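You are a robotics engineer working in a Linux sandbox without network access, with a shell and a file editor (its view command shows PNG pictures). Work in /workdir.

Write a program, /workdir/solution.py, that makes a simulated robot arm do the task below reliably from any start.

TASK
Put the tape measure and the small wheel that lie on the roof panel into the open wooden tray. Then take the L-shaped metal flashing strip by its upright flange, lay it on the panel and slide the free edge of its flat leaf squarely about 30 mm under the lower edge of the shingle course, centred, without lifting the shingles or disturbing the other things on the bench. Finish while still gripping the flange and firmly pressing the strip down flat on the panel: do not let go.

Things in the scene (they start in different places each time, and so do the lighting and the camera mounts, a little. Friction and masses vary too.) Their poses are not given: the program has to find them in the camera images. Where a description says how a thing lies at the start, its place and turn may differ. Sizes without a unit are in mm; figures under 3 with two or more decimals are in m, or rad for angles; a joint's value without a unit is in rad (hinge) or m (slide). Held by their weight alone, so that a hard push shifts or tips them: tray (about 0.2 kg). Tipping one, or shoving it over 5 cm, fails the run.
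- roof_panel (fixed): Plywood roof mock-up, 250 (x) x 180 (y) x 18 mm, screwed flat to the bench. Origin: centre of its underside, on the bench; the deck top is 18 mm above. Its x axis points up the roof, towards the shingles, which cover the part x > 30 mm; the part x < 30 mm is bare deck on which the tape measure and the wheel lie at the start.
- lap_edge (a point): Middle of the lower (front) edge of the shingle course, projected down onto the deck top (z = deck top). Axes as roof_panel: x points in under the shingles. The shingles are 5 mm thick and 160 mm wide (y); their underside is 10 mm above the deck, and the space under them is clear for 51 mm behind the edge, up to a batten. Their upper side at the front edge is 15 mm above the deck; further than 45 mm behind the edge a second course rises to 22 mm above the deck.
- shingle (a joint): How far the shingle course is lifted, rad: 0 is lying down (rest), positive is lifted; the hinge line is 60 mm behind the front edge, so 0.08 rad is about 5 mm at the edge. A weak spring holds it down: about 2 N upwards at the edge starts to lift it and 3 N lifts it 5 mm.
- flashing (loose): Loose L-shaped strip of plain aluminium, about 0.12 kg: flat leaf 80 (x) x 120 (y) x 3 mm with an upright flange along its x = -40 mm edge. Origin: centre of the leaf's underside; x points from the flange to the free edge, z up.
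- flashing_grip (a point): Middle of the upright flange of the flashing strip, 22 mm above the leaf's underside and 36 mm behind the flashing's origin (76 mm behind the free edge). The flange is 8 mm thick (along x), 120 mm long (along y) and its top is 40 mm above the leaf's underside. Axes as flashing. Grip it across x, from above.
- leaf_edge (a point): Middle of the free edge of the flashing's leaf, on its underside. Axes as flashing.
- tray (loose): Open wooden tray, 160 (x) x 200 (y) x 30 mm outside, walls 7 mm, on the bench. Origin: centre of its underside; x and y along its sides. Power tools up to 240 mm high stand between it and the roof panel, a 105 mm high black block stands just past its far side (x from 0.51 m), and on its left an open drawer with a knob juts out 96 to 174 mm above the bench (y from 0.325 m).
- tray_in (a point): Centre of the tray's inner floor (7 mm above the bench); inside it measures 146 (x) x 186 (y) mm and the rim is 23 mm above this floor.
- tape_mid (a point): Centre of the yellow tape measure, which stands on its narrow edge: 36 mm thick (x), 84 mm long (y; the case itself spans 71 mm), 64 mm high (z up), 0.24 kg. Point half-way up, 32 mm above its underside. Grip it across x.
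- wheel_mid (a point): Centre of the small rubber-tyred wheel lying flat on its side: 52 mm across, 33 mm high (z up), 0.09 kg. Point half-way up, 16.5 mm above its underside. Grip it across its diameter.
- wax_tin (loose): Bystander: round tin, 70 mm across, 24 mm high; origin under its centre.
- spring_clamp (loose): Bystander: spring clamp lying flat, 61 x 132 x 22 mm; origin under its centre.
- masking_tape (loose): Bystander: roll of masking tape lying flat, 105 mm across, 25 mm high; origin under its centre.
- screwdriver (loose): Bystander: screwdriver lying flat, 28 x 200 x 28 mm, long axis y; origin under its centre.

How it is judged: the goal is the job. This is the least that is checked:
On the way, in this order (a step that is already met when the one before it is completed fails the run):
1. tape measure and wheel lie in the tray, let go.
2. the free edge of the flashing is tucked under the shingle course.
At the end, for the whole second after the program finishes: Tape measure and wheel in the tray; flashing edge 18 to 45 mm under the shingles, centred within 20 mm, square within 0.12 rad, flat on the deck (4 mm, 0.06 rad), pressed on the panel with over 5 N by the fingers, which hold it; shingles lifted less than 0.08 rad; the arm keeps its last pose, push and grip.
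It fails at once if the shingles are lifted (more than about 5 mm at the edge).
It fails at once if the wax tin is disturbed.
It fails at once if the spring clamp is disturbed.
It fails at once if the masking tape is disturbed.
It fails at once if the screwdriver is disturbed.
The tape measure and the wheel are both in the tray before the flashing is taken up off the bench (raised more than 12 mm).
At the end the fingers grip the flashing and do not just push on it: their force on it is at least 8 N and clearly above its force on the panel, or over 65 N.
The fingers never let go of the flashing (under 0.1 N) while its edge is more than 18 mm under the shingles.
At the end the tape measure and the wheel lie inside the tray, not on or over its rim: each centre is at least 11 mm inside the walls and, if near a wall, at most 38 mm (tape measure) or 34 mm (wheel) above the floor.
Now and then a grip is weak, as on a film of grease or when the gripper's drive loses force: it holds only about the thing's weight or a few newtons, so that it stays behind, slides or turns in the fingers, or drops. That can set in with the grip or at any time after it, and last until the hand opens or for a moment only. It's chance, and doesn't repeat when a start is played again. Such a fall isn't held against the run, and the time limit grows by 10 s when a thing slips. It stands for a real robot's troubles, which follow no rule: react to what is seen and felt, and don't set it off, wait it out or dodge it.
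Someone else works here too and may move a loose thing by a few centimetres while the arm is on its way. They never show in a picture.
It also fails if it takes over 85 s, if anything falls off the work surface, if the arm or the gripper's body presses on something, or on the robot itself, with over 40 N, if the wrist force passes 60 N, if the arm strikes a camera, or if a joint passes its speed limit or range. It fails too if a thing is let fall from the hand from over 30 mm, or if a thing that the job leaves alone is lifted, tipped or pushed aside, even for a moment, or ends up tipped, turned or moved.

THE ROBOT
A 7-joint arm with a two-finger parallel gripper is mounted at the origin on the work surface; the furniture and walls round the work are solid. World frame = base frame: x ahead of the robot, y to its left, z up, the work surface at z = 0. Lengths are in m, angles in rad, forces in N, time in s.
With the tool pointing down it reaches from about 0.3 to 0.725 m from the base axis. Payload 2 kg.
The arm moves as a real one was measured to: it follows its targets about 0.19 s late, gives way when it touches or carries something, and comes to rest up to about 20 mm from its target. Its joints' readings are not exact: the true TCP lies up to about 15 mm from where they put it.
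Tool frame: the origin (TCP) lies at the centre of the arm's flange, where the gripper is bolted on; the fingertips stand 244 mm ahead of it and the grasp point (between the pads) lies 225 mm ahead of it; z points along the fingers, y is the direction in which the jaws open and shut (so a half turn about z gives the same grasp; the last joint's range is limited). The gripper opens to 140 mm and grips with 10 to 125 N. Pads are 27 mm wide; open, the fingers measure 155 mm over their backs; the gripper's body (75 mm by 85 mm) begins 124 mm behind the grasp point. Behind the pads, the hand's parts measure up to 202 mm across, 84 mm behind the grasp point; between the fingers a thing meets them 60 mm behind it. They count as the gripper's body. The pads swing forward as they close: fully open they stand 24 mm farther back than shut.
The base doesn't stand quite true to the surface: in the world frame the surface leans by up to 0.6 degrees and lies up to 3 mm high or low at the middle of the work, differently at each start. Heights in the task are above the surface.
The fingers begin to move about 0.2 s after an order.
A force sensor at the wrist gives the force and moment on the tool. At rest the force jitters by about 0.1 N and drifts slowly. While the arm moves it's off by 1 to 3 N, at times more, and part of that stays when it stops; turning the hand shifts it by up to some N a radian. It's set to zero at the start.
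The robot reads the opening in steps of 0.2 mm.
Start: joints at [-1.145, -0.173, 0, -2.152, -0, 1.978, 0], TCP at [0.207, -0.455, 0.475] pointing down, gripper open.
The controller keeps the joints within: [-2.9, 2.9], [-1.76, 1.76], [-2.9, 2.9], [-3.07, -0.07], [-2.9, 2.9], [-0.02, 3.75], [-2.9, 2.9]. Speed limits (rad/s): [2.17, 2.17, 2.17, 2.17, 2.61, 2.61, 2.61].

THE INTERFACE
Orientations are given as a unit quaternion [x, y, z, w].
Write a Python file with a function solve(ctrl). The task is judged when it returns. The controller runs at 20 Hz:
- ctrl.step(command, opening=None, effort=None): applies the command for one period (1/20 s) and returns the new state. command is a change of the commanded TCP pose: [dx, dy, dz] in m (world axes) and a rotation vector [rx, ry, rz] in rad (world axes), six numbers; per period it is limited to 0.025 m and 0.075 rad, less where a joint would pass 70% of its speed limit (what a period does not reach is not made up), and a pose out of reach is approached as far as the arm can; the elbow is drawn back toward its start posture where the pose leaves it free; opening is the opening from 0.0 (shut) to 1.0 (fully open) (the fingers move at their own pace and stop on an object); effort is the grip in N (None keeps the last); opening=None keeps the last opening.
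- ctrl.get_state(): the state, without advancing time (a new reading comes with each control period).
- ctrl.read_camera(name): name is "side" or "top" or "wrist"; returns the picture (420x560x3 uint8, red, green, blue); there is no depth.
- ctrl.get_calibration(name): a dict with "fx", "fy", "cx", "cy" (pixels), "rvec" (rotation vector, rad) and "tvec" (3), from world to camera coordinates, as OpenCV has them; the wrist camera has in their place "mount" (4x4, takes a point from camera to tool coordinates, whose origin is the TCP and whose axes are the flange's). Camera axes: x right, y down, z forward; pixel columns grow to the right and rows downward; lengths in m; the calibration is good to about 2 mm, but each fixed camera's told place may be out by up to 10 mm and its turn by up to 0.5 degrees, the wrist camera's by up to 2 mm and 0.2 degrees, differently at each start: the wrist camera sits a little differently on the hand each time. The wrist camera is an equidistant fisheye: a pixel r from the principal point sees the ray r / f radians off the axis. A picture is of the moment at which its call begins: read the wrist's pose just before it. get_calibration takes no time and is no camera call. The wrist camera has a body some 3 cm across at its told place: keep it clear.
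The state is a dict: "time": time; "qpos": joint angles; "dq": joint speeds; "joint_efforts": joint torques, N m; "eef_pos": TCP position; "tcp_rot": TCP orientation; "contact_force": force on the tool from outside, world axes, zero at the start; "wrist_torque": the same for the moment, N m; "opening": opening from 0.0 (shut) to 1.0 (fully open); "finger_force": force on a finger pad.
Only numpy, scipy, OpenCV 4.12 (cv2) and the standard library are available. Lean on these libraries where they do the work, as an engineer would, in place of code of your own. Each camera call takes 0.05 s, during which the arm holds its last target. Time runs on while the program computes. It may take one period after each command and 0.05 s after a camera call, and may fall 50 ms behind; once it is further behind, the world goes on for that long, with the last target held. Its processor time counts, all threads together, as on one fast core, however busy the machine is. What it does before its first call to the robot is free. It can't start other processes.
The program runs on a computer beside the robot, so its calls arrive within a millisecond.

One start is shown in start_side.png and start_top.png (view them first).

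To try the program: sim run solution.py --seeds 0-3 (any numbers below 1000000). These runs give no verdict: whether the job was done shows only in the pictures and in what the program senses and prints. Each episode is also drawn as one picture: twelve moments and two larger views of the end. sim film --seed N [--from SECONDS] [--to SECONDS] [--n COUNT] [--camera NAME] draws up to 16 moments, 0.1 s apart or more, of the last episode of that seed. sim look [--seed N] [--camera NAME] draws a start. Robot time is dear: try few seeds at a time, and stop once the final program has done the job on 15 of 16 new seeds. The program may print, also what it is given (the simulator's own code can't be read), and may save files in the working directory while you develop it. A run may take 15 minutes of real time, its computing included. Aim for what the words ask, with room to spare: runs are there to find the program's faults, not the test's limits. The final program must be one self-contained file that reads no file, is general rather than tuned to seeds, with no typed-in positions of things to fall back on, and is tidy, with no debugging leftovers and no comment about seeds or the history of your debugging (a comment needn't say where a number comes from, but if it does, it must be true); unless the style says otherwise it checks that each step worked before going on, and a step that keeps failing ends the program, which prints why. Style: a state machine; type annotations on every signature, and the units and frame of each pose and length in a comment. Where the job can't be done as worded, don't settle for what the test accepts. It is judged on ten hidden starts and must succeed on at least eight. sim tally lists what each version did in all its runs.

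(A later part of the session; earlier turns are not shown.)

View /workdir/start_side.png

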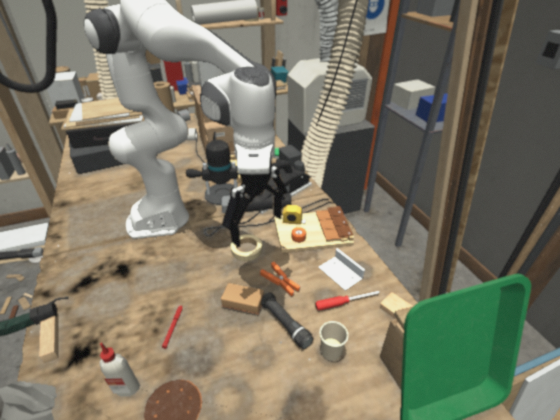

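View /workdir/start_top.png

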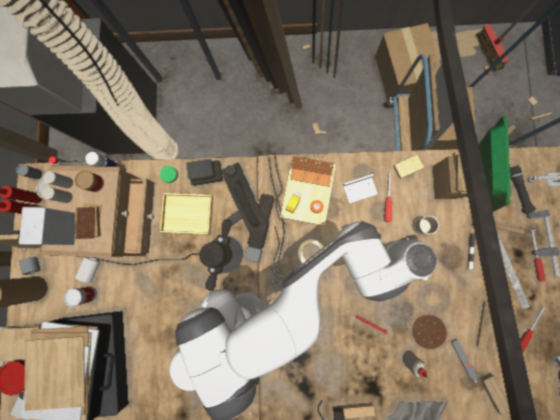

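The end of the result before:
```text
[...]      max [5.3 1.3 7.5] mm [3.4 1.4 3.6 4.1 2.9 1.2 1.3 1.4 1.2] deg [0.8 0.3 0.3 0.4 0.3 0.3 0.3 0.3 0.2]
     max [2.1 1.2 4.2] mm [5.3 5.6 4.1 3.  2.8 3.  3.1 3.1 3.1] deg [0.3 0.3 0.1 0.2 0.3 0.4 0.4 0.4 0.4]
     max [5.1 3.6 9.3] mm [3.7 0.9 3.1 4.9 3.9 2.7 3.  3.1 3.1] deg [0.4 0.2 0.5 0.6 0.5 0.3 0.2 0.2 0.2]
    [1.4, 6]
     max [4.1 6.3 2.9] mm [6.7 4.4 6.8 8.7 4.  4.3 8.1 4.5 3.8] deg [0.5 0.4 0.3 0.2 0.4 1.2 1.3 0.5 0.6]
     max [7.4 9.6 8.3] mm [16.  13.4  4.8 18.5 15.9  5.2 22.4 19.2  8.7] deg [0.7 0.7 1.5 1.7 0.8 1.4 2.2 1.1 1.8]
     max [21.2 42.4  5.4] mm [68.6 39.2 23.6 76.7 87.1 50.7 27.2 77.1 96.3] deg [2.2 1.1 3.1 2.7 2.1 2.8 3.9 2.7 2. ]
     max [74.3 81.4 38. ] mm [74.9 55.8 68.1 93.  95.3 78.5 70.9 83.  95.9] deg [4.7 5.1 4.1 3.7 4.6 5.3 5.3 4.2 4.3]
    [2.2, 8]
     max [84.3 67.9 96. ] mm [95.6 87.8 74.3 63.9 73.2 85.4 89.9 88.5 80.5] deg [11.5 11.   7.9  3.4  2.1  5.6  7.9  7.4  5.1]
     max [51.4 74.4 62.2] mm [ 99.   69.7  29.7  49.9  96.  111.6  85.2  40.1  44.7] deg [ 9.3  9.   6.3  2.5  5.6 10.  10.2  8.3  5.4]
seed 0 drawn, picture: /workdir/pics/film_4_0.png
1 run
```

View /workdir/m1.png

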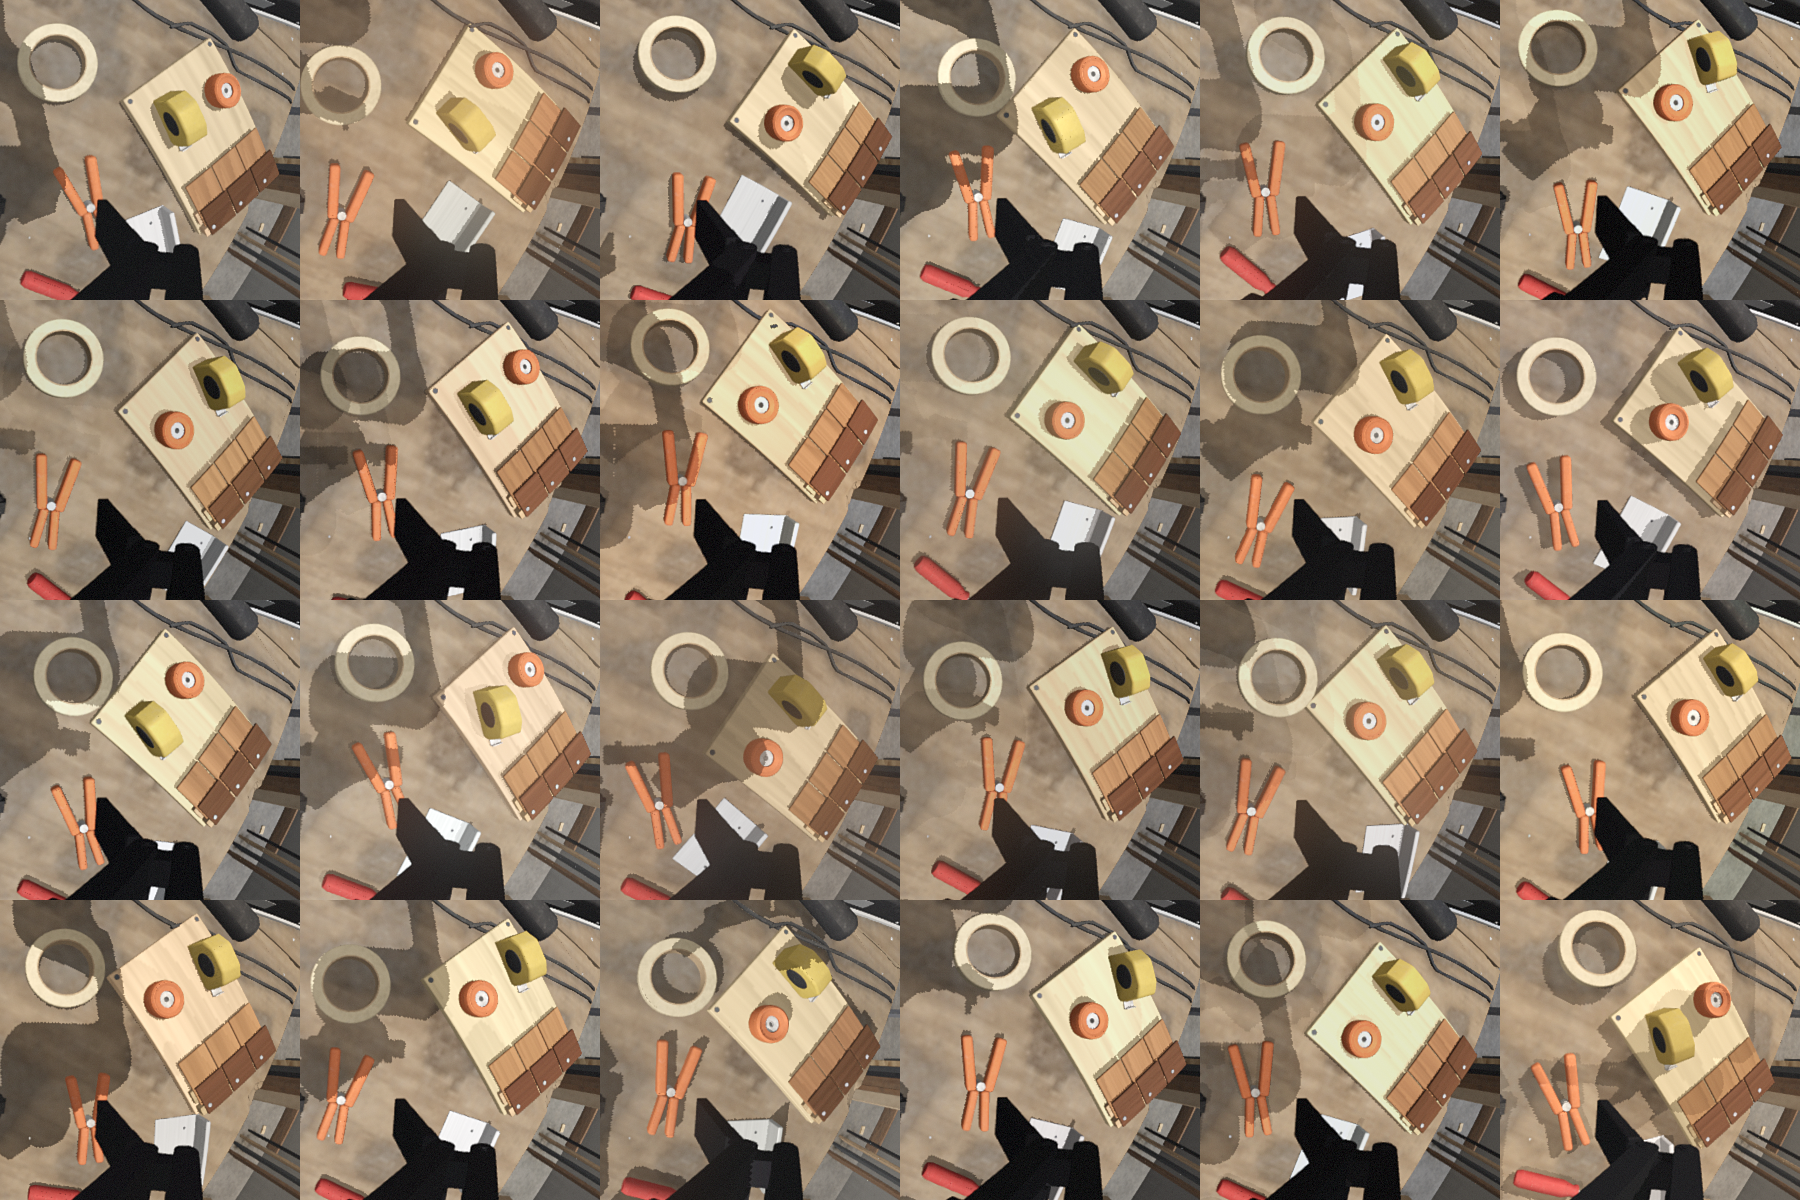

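```bash
cd /workdir; python3 - <<'E'
import cv2,numpy as np,pickle
from scipy.spatial.transform import Rotation as Rot
cal,log,pics=pickle.load(open('data/p1_1.pkl','rb'))
def ortho(j,z,cx,cy):
    n,s,im=pics[j]; c=cal['wrist']; T=np.eye(4); T[:3,:3]=Rot.from_quat(s['tcp_rot']).as_matrix(); T[:3,3]=s['eef_pos']; T=T@c['mount']
    X,Y=np.meshgrid(cx+np.arange(.16,-.16,-.0005),cy+np.arange(.14,-.14,-.0005),indexing='ij'); P=(np.stack([X,Y,0*X+z],-1)-T[:3,3])@T[:3,:3]
    r=np.hypot(P[...,0],P[...,1]); k=np.arctan2(r,P[...,2])/r
    return cv2.remap(im,(P[...,0]*k*c['fx']+c['cx']).astype('f'),(P[...,1]*k*c['fy']+c['cy']).astype('f'),cv2.INTER_CUBIC)[...,::-1]
a=np.hstack([ortho(3,.018,.49,-.25),ortho(3,.038,.49,-.25),ortho(12,.038,.49,-.25)])
b=[cv2.resize(cv2.imread(f'data/wr{s}.png')[y:y+80,x:x+70],(560,640),interpolation=cv2.INTER_CUBIC) for s,y,x in [(0,110,405),(7,98,410),(21,65,455)]]
cv2.imwrite('m1.png',np.vstack([a,np.hstack(b)]))
E
```

View /workdir/m1.png

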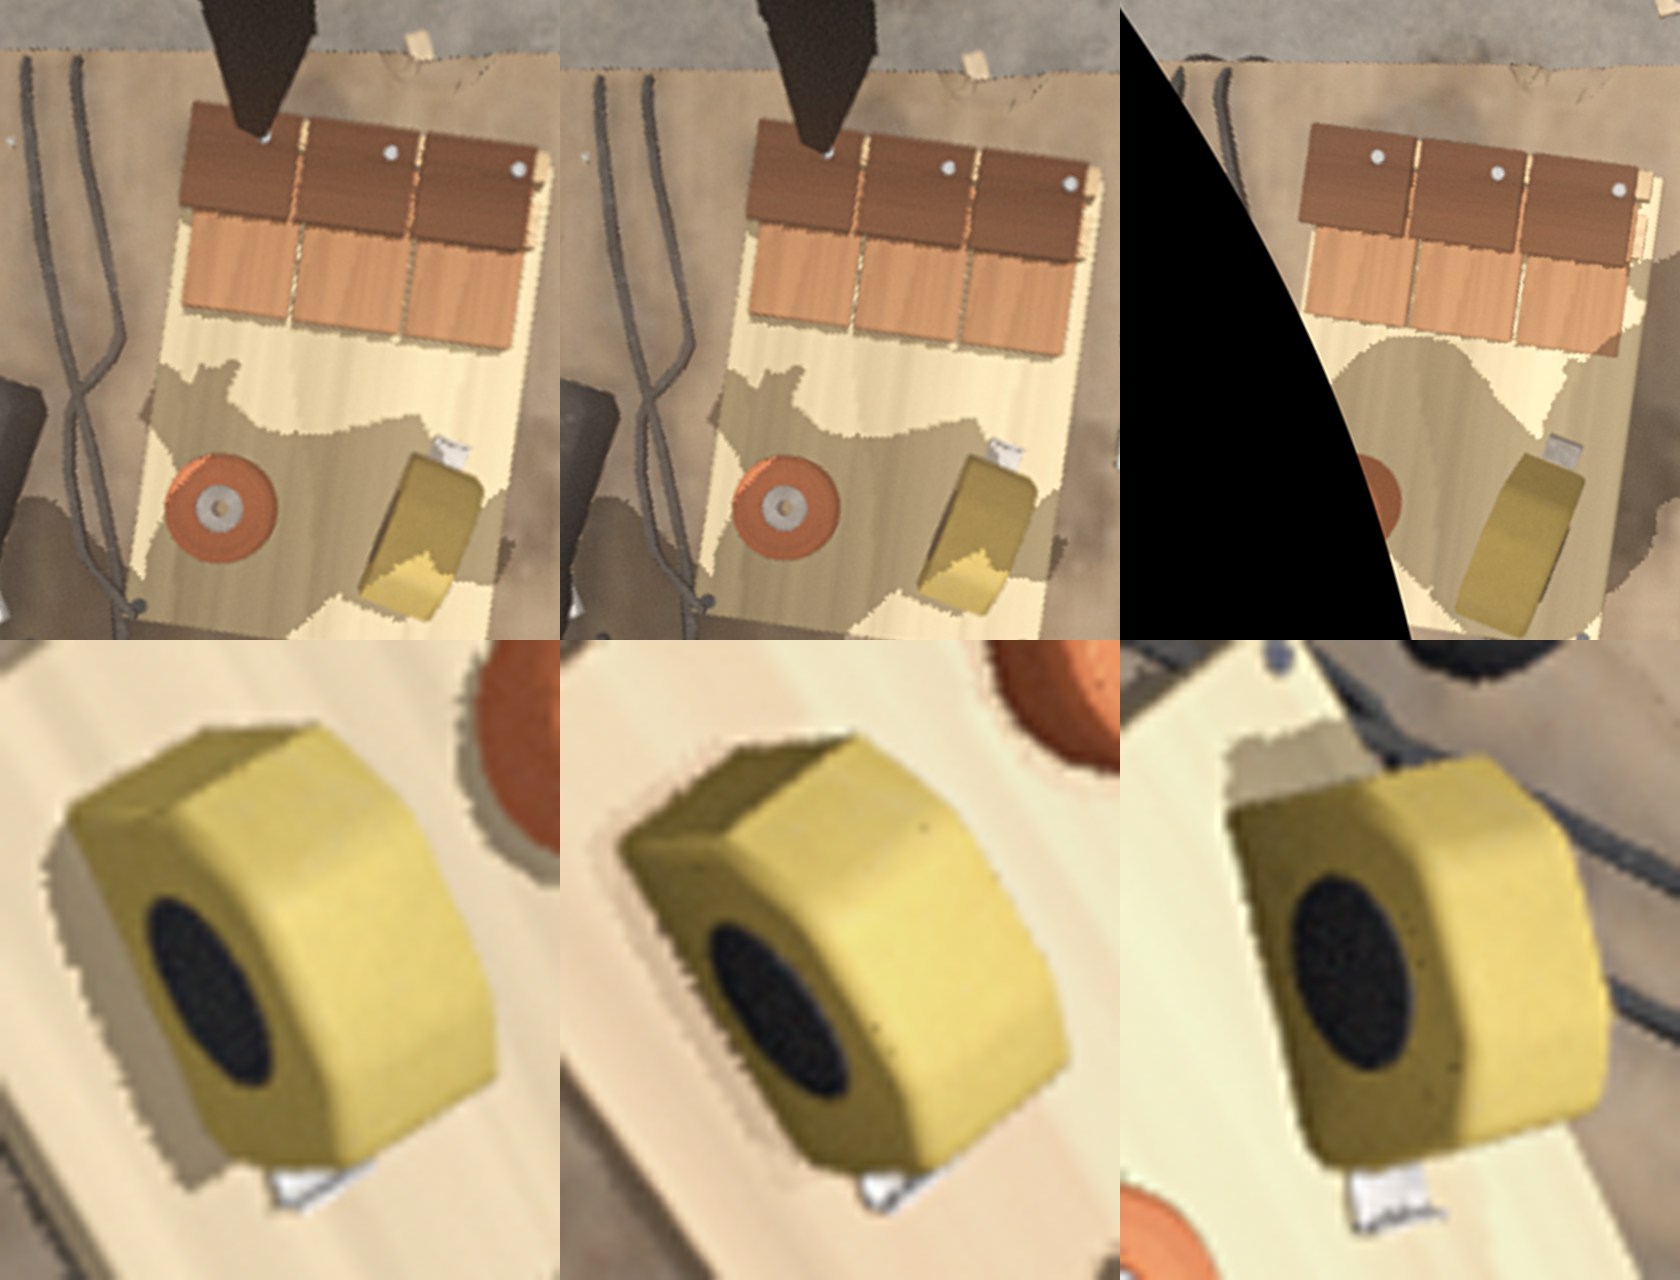

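```bash
cd /workdir; cat > part_vision.py <<'E'
"""Clear a roof panel into a tray, then tuck a flashing strip under its shingles.

Things are found roughly in the top picture and then measured from the wrist camera by fitting
their outlines.  A state machine (class Job) does the work and checks each step.

Units are m, rad, N and s.  "World" is the base frame as the joint readings give it, "tool" is the
flange's frame, and a pose is a 4x4 matrix that takes a thing's own frame to the frame named.
"""
from __future__ import annotations

from collections import deque
from dataclasses import dataclass
from enum import Enum, auto
from itertools import product
from typing import Any, Callable, Iterable, Optional, Sequence

import cv2
import numpy as np
from scipy.spatial.transform import Rotation

Array = np.ndarray
cv2.setNumThreads(1)

# ------------------------------------------------------------------------------------ geometry


def make_pose(position: Sequence[float], yaw: float = 0.0) -> Array:
    """Level pose at `position` (m), turned by `yaw` (rad) about z, in the caller's frame."""
    c, s = np.cos(yaw), np.sin(yaw)
    pose = np.eye(4)
    pose[:2, :2] = [[c, -s], [s, c]]
    pose[:3, 3] = position
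    return pose


def displacement(twist: Sequence[float]) -> Array:
    """Pose from a shift (m) and a rotation vector (rad), both in the parent frame."""
    pose = make_pose(twist[:3])
    pose[:3, :3] = cv2.Rodrigues(np.array(twist[3:], float))[0]
    return pose


def transform(pose: Array, points: Any) -> Array:
    """Take points (m) from the pose's own frame to its parent frame."""
    return np.asarray(points) @ pose[:3, :3].T + pose[:3, 3]


def heading(pose: Array) -> float:
    """Direction (rad) of the pose's x axis about the parent frame's z."""
    return float(np.arctan2(pose[1, 0], pose[0, 0]))


def lean(pose: Array) -> float:
    """Angle (rad) between the pose's z axis and the parent frame's z."""
    return float(np.arccos(np.clip(pose[2, 2], -1.0, 1.0)))


def wrap(angle: float, period: float = 2 * np.pi) -> float:
    """The angle (rad) nearest zero that equals `angle` modulo `period`."""
    return (angle + period / 2) % period - period / 2


def box(x: Sequence[float], y: Sequence[float], z: Sequence[float]) -> Array:
    """Corners of the box that spans the given ranges (m)."""
    return np.array(list(product(x, y, z)))


# -------------------------------------------------------------------------------------- models


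@dataclass(frozen=True)
class Model:
    """A thing as convex parts: corner points (m, own frame) and the cue in which each stands out."""
    parts: tuple[tuple[Array, str], ...]
    height: float                # m, own frame: level at which the outline is searched for
    symmetry: float              # rad: turn about z after which it looks the same (0: round)
    width: float = 0.0           # m, along its own x, which is the way it is gripped
    length: float = 0.0          # m, along its own y


def resting(points: Array, cue: str, axes: tuple[int, int, int], symmetry: float) -> Model:
    """Model of a convex thing (m) whose axes `axes` serve as x, y, z; origin under its centre."""
    points = points[:, axes]
    low, high = points.min(0), points.max(0)
    size = high - low
    points = points - (low + high) / 2 + [0.0, 0.0, size[2] / 2]
    return Model(((points, cue),), size[2] / 2, symmetry, size[0], size[1])


# Convex outlines, m, each in the frame that the task gives the thing.
TAPE_CASE = np.array([(x, side * y, z) for x in (-0.017, 0.017) for side in (-1, 1) for y, z in
                      ((0.0355, 0.0), (0.0355, 0.044), (0.020, 0.061), (0.005, 0.064))])
WHEEL_TYRE = np.array([(r * np.cos(a), r * np.sin(a), z) for a in np.arange(20) * np.pi / 10
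                       for r, z in ((0.021, 0.0), (0.026, 0.007), (0.026, 0.026), (0.021, 0.033))])
# The ways each can lie, the way it starts first.
ITEMS = {
    "tape measure": (resting(TAPE_CASE, "yellow", (0, 1, 2), np.pi),
                     resting(TAPE_CASE, "yellow", (2, 1, 0), 2 * np.pi)),
    "wheel": (resting(WHEEL_TYRE, "orange", (0, 1, 2), 0.0),
              resting(WHEEL_TYRE, "orange", (2, 1, 0), np.pi)),
}
DECK_Z = 0.018                   # m, panel frame
LAP_X = 0.030                    # m, panel frame: front edge of the shingles
PANEL = Model(((box((-0.125, 0.125), (-0.09, 0.09), (DECK_Z,)), "bright"),
               (box((LAP_X, 0.080), (-0.080, 0.080), (0.028, 0.033)), "red"),
               (box((0.075, 0.125), (-0.082, 0.082), (0.035, 0.040)), "red")), 0.025, 2 * np.pi)
TRAY_FLOOR_Z = 0.007             # m, tray frame
TRAY_INSIDE = np.array([0.073, 0.093])          # m, tray frame: half sizes in x and y
TRAY = Model(((box((-0.08, 0.08), (-0.1, 0.1), (0.030,)), "bright"),), 0.030, np.pi)
LEAF_X = 0.040                   # m, strip frame: free edge of the leaf
FLANGE_X = -0.036                # m, strip frame: middle of the flange
STRIP = Model(((box((-0.040, LEAF_X), (-0.06, 0.06), (0.0, 0.003)), "grey"),
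               (box((-0.040, -0.032), (-0.06, 0.06), (0.0, 0.040)), "grey")), 0.003, 2 * np.pi)

# -------------------------------------------------------------------------------------- vision

# Cues are weighted sums of log red, green and blue, so colour cues hardly change in a shadow.
# They are scaled so that a step of 1 is a clear edge.
CUES = {"bright": (2.0, 2.0, 2.0), "red": (11.0, -11.0, 0.0), "orange": (5.0, -4.0, -1.0),
        "yellow": (-2.0, 8.0, -6.0), "grey": (-8.0, 0.0, 8.0)}
DARK = 50                        # grey level under which a pixel is the hand or a power tool
# How far a fit may move a thing: x, y, z (m) and turns about them (rad), in its own frame.
ON_SUPPORT = np.array([0.02, 0.02, 1e-5, 1e-5, 1e-5, 0.3])
ANY_HEIGHT = np.array([0.02, 0.02, 0.01, 1e-5, 1e-5, 0.3])
ANY_POSE = np.array([0.02, 0.02, 0.01, 0.1, 0.1, 0.3])


@dataclass
class Fit:
    """A model placed on a picture."""
    model: Model
    pose: Array                  # world
    quality: float               # share of the visible outline that lies on an edge
    seen: float                  # share of the outline that is visible


class View:
    """A picture with its camera's pose, and the means to find models in it."""

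    def __init__(self, image: Array, calibration: dict[str, Any], tool: Array) -> None:
        """`tool` is the tool's pose in the world when the picture was taken."""
        self.image = image
        self.tool = tool
        self.fisheye = "mount" in calibration
        self.focal = np.array([calibration["fx"], calibration["fy"]])       # pixels
        self.centre = np.array([calibration["cx"], calibration["cy"]])      # pixels
        if self.fisheye:
            self.pose = tool @ calibration["mount"]                         # camera in the world
        else:
            self.pose = np.linalg.inv(displacement([*calibration["tvec"], *calibration["rvec"]]))
        self.inverse = np.linalg.inv(self.pose)
        self.log = cv2.log(cv2.GaussianBlur(image.astype(np.float32), (3, 3), 0.6) + 4.0)
        dark = cv2.inRange(cv2.blur(image, (3, 3)), (0, 0, 0), (DARK + 15, DARK, DARK))
        self.hidden = cv2.dilate(dark, np.ones((3, 3))) > 0
        self.cues: dict[str, Array] = {}

    def cue(self, name: str) -> Array:
        """The picture as one cue, NaN where it is hidden."""
        if name not in self.cues:
            self.cues[name] = cv2.transform(self.log, np.array([CUES[name]], np.float32))
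            self.cues[name][self.hidden] = np.nan
        return self.cues[name]

    def project(self, points: Array) -> Array:
        """Pixels of world points (m)."""
        local = transform(self.inverse, points)
        if self.fisheye:
            radius = np.hypot(local[..., 0], local[..., 1]) + 1e-9
            scale = np.arctan2(radius, local[..., 2]) / radius
        else:
            scale = 1.0 / local[..., 2]
        return local[..., :2] * scale[..., None] * self.focal + self.centre

    def sample(self, cue: str, pixels: Array) -> Array:
        """Values of a cue on a 2D array of pixels, NaN where it is hidden or out of the picture."""
        return cv2.remap(self.cue(cue), pixels.astype(np.float32), None, cv2.INTER_LINEAR,
                         borderValue=np.nan)

    def flatten(self, points: Array, z: float) -> Array:
        """Where the rays through world points meet the level `z`: world x, y (m)."""
        eye = self.pose[:3, 3]
        return eye[:2] + (points[:, :2] - eye[:2]) * ((z - eye[2]) / (points[:, 2:] - eye[2]))

    def outline(self, model: Model, pose: Array, count: int) -> tuple[Array, Array, Array]:
        """Outline of a model at a world pose, with about `count` points to a part.

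        Returns the points (m, own frame), outward unit normals (world x, y) and their cues.
        """
        z = pose[2, 3] + model.height
        hulls = []
        for corners, cue in model.parts:
            flat = self.flatten(transform(pose, corners), z).astype(np.float32)
            order = cv2.convexHull(flat, returnPoints=False).ravel()
            order = np.append(order, order[0])
            sides = np.diff(flat[order], axis=0)
            lengths = np.linalg.norm(sides, axis=1) + 1e-9
            normals = sides[:, ::-1] * [1, -1] / lengths[:, None]
            hulls.append((corners[order], flat[order[:-1]], lengths, normals, cue))
        found = []
        for index, (corners, _, lengths, normals, cue) in enumerate(hulls):
            ends = np.cumsum(lengths)
            along = (np.arange(count) + 0.5) * ends[-1] / count
            side = np.searchsorted(ends, along)
            back = ((ends[side] - along) / lengths[side])[:, None]
            points = corners[side] * back + corners[side + 1] * (1 - back)
            outside = self.flatten(transform(pose, points), z) + 0.001 * normals[side]
            keep = np.ones(count, bool)
            for other, (_, starts, _, walls, other_cue) in enumerate(hulls):
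                if other != index and (other_cue == cue or other > index):
                    keep &= (outside @ walls.T - (starts * walls).sum(1)).max(1) > 0
            found.append((points[keep], normals[side][keep], np.full(keep.sum(), cue)))
        return tuple(np.concatenate(column) for column in zip(*found))

    def search(self, model: Model, centre: Array, reach: Sequence[float],
               yaws: Optional[Iterable[float]] = None) -> Fit:
        """Best rough place of a model within `reach` (m in x, y) of `centre` (m, world)."""
        cell, gap = 0.004, 0.006                    # m: grid, and probes either side of the outline
        if yaws is None:
            yaws = np.arange(0.0, model.symmetry + 1e-6, 0.13)
        z = centre[2] + model.height
        size = max(np.linalg.norm(corners[:, :2], axis=1).max() for corners, _ in model.parts)
        half = np.ceil(np.array(reach) / cell).astype(int)
        pad = int((size + 0.06) / cell)
        steps = [np.arange(-h - pad, h + pad + 1) * cell for h in half]
        x, y = np.meshgrid(centre[0] + steps[0], centre[1] + steps[1], indexing="ij")
        pixels = self.project(np.stack([x, y, np.full_like(x, z)], -1))
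        maps = {cue: self.sample(cue, pixels) for _, cue in model.parts}
        known = {cue: np.isfinite(plan).astype(np.float32) for cue, plan in maps.items()}
        maps = {cue: np.nan_to_num(plan) for cue, plan in maps.items()}
        rows, columns = 2 * half + 1
        best = Fit(model, make_pose(centre), -np.inf, 1.0)
        for yaw in yaws:
            pose = make_pose(centre, yaw)
            points, normals, cues = self.outline(model, pose, 20)
            flat = self.flatten(transform(pose, points), z) - centre[:2]
            inner, outer = (np.clip(np.rint((flat + d * normals) / cell).astype(int) + pad, 0, 2 * pad)
                            for d in (-gap, gap))
            score = np.zeros((rows, columns), np.float32)
            for (i, j), (k, m), cue in zip(inner, outer, cues):
                a, b = np.s_[i:i + rows, j:j + columns], np.s_[k:k + rows, m:m + columns]
                step = cv2.min(maps[cue][a] - maps[cue][b], 1.5)
                score += cv2.max(step, -1.5) * known[cue][a] * known[cue][b]
            _, peak, _, (column, row) = cv2.minMaxLoc(cv2.blur(score, (2, 2), anchor=(0, 0)))
            if peak / (1.5 * len(cues)) > best.quality:
                shift = (np.array([row, column]) + 0.5 - half) * cell
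                best = Fit(model, make_pose(centre + [*shift, 0.0], yaw), peak / (1.5 * len(cues)), 1.0)
        return best

    def refine(self, model: Model, start: Array, freedom: Array,
               reaches: Sequence[int] = (8, 5, 3, 3)) -> Fit:
        """Pull a model's outline from the world pose `start` on to edges `reaches` pixels away."""
        pose, moved = start, np.zeros(6)
        for reach in reaches:
            points, normals, cues = self.outline(model, pose, 64)
            world = transform(pose, points)
            pixels = self.project(world)
            # The image normal is square to the outline's image, which runs square to `normals`.
            along = self.project(world + 0.001 * np.c_[-normals[:, 1], normals[:, 0], 0 * normals[:, 0]])
            across = (along - pixels)[:, ::-1] * [-1, 1]
            across /= np.linalg.norm(across, axis=1, keepdims=True)
            offsets = np.arange(-reach - 1.5, reach + 1.75, 0.5)                    # pixels
            profile = np.empty((len(points), len(offsets)))
            for cue in set(cues):
                mine = cues == cue
                profile[mine] = self.sample(cue, pixels[mine, None] + offsets[:, None] * across[mine, None])
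            fall, offsets = profile[:, :-6] - profile[:, 6:], offsets[3:-3]
            visible = np.isfinite(fall[:, len(offsets) // 2])
            fall = np.maximum(np.nan_to_num(fall), 0.0)
            peak = (fall * np.exp(-0.5 * (offsets / reach) ** 2)).argmax(1)
            near = (fall ** 4 + 1e-9) * (np.abs(offsets - offsets[peak, None]) <= 1.5)
            miss = (near * offsets).sum(1) / near.sum(1)                            # pixels
            weight = visible * np.clip(fall[np.arange(len(peak)), peak] * 2 - 0.6, 0.0, 1.0)
            jacobian = np.stack(
                [((self.project(transform(pose @ displacement(nudge), points)) - pixels) * across).sum(1)
                 for nudge in 1e-4 * np.eye(6)], 1) / 1e-4
            change, prior = np.zeros(6), 1.0 / freedom ** 2
            for scale in (reach, reach / 2, reach / 3, reach / 4):
                trust = weight / (1 + ((miss - jacobian @ change) / scale) ** 2) ** 2
                change = np.linalg.solve((jacobian.T * trust) @ jacobian + np.diag(prior),
                                         (jacobian.T * trust) @ miss - prior * moved)
            pose, moved = pose @ displacement(change), moved + change
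        agree = weight * np.exp(-0.5 * ((miss - jacobian @ change) / 1.2) ** 2)
        return Fit(model, pose, agree.sum() / max(visible.sum(), 12), visible.mean())
E
cat > tv.py <<'E'
import pickle,time,sys
from part_vision import *
np.set_printoptions(precision=1,suppress=True,linewidth=200)
def tool(s):
    T=np.eye(4);T[:3,:3]=Rotation.from_quat(s['tcp_rot']).as_matrix();T[:3,3]=s['eef_pos'];return T
def draw(v,f,im,col=(0,255,0),k=1):
    p,_,_=v.outline(f.model,f.pose,40)
    for u in v.project(transform(f.pose,p)): cv2.circle(im,(int((u[0]+.5)*k),int((u[1]+.5)*k)),1,col,-1)
def desc(f): return f'{f.pose[:3,3]*1e3} {np.degrees(heading(f.pose)):.1f} n{np.degrees(f.pose[:2,2])} q{f.quality:.2f} s{f.seen:.2f}'
if __name__=='__main__':
  c=pickle.load(open('data/p0.pkl','rb'))['top'][0]; ims=[]
  for k in range(20):
    im=cv2.imread(f'data/top{k}.png'); v=View(im[...,::-1].copy(),c,np.eye(4)); o=cv2.resize(im,None,fx=2,fy=2); t=time.process_time(); q=[]
    for m,z in [(PANEL,0),(TRAY,0),(STRIP,0),(ITEMS['wheel'][0],.018),(ITEMS['tape measure'][0],.018)]:
        f=v.search(m,np.array([.45,-.15,z]),(.2,.5)); draw(v,f,o,k=2); q.append((round(float(f.quality),2),round(time.process_time()-t,2)))
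    print(k,q); ims.append(o[270:520,280:800])
  cv2.imwrite('m1.png',np.vstack([np.hstack(ims[i:i+4]) for i in range(0,20,4)]))
E
python3 tv.py
```

View /workdir/m1.png

```text
0 [(0.82, 0.56), (0.82, 0.7), (0.96, 1.07), (0.98, 1.08), (0.92, 1.23)]
1 [(0.81, 0.56), (0.71, 0.69), (0.96, 1.08), (0.99, 1.09), (0.95, 1.23)]
2 [(0.88, 0.56), (0.76, 0.71), (0.99, 1.08), (0.99, 1.08), (0.9, 1.22)]
3 [(0.79, 0.55), (0.83, 0.69), (0.95, 1.06), (0.97, 1.07), (0.9, 1.2)]
4 [(0.87, 0.55), (0.72, 0.69), (0.99, 1.06), (0.98, 1.06), (0.95, 1.19)]
5 [(0.77, 0.55), (0.7, 0.69), (0.99, 1.06), (0.98, 1.07), (0.93, 1.22)]
6 [(0.71, 0.58), (0.75, 0.73), (0.98, 1.12), (0.98, 1.13), (0.93, 1.27)]
7 [(0.85, 0.56), (0.69, 0.7), (0.98, 1.08), (0.99, 1.09), (0.94, 1.23)]
8 [(0.82, 0.53), (0.81, 0.67), (0.99, 1.04), (0.99, 1.05), (0.91, 1.18)]
9 [(0.86, 0.56), (0.69, 0.7), (0.94, 1.08), (0.99, 1.08), (0.92, 1.22)]
10 [(0.78, 0.54), (0.79, 0.68), (1.0, 1.04), (0.99, 1.05), (0.86, 1.19)]
11 [(0.86, 0.57), (0.91, 0.71), (0.97, 1.08), (0.99, 1.09), (0.91, 1.22)]
12 [(0.76, 0.56), (0.68, 0.7), (0.96, 1.08), (0.99, 1.09), (0.89, 1.22)]
13 [(0.83, 0.54), (0.79, 0.68), (0.97, 1.07), (0.99, 1.07), (0.93, 1.21)]
14 [(0.83, 0.54), (0.75, 0.67), (0.95, 1.04), (0.99, 1.05), (0.96, 1.18)]
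15 [(0.81, 0.54), (0.67, 0.68), (0.97, 1.04), (0.98, 1.05), (0.94, 1.19)]
16 [(0.83, 0.54), (0.71, 0.67), (0.99, 1.03), (0.98, 1.04), (0.91, 1.17)]
17 [(0.85, 0.55), (0.72, 0.69), (0.96, 1.05), (0.98, 1.06), (0.97, 1.2)]
18 [(0.87, 0.54), (0.7, 0.67), (1.0, 1.03), (0.98, 1.04), (0.89, 1.17)]
19 [(0.9, 0.54), (0.71, 0.67), (0.98, 1.03), (0.97, 1.03), (0.9, 1.18)]
```

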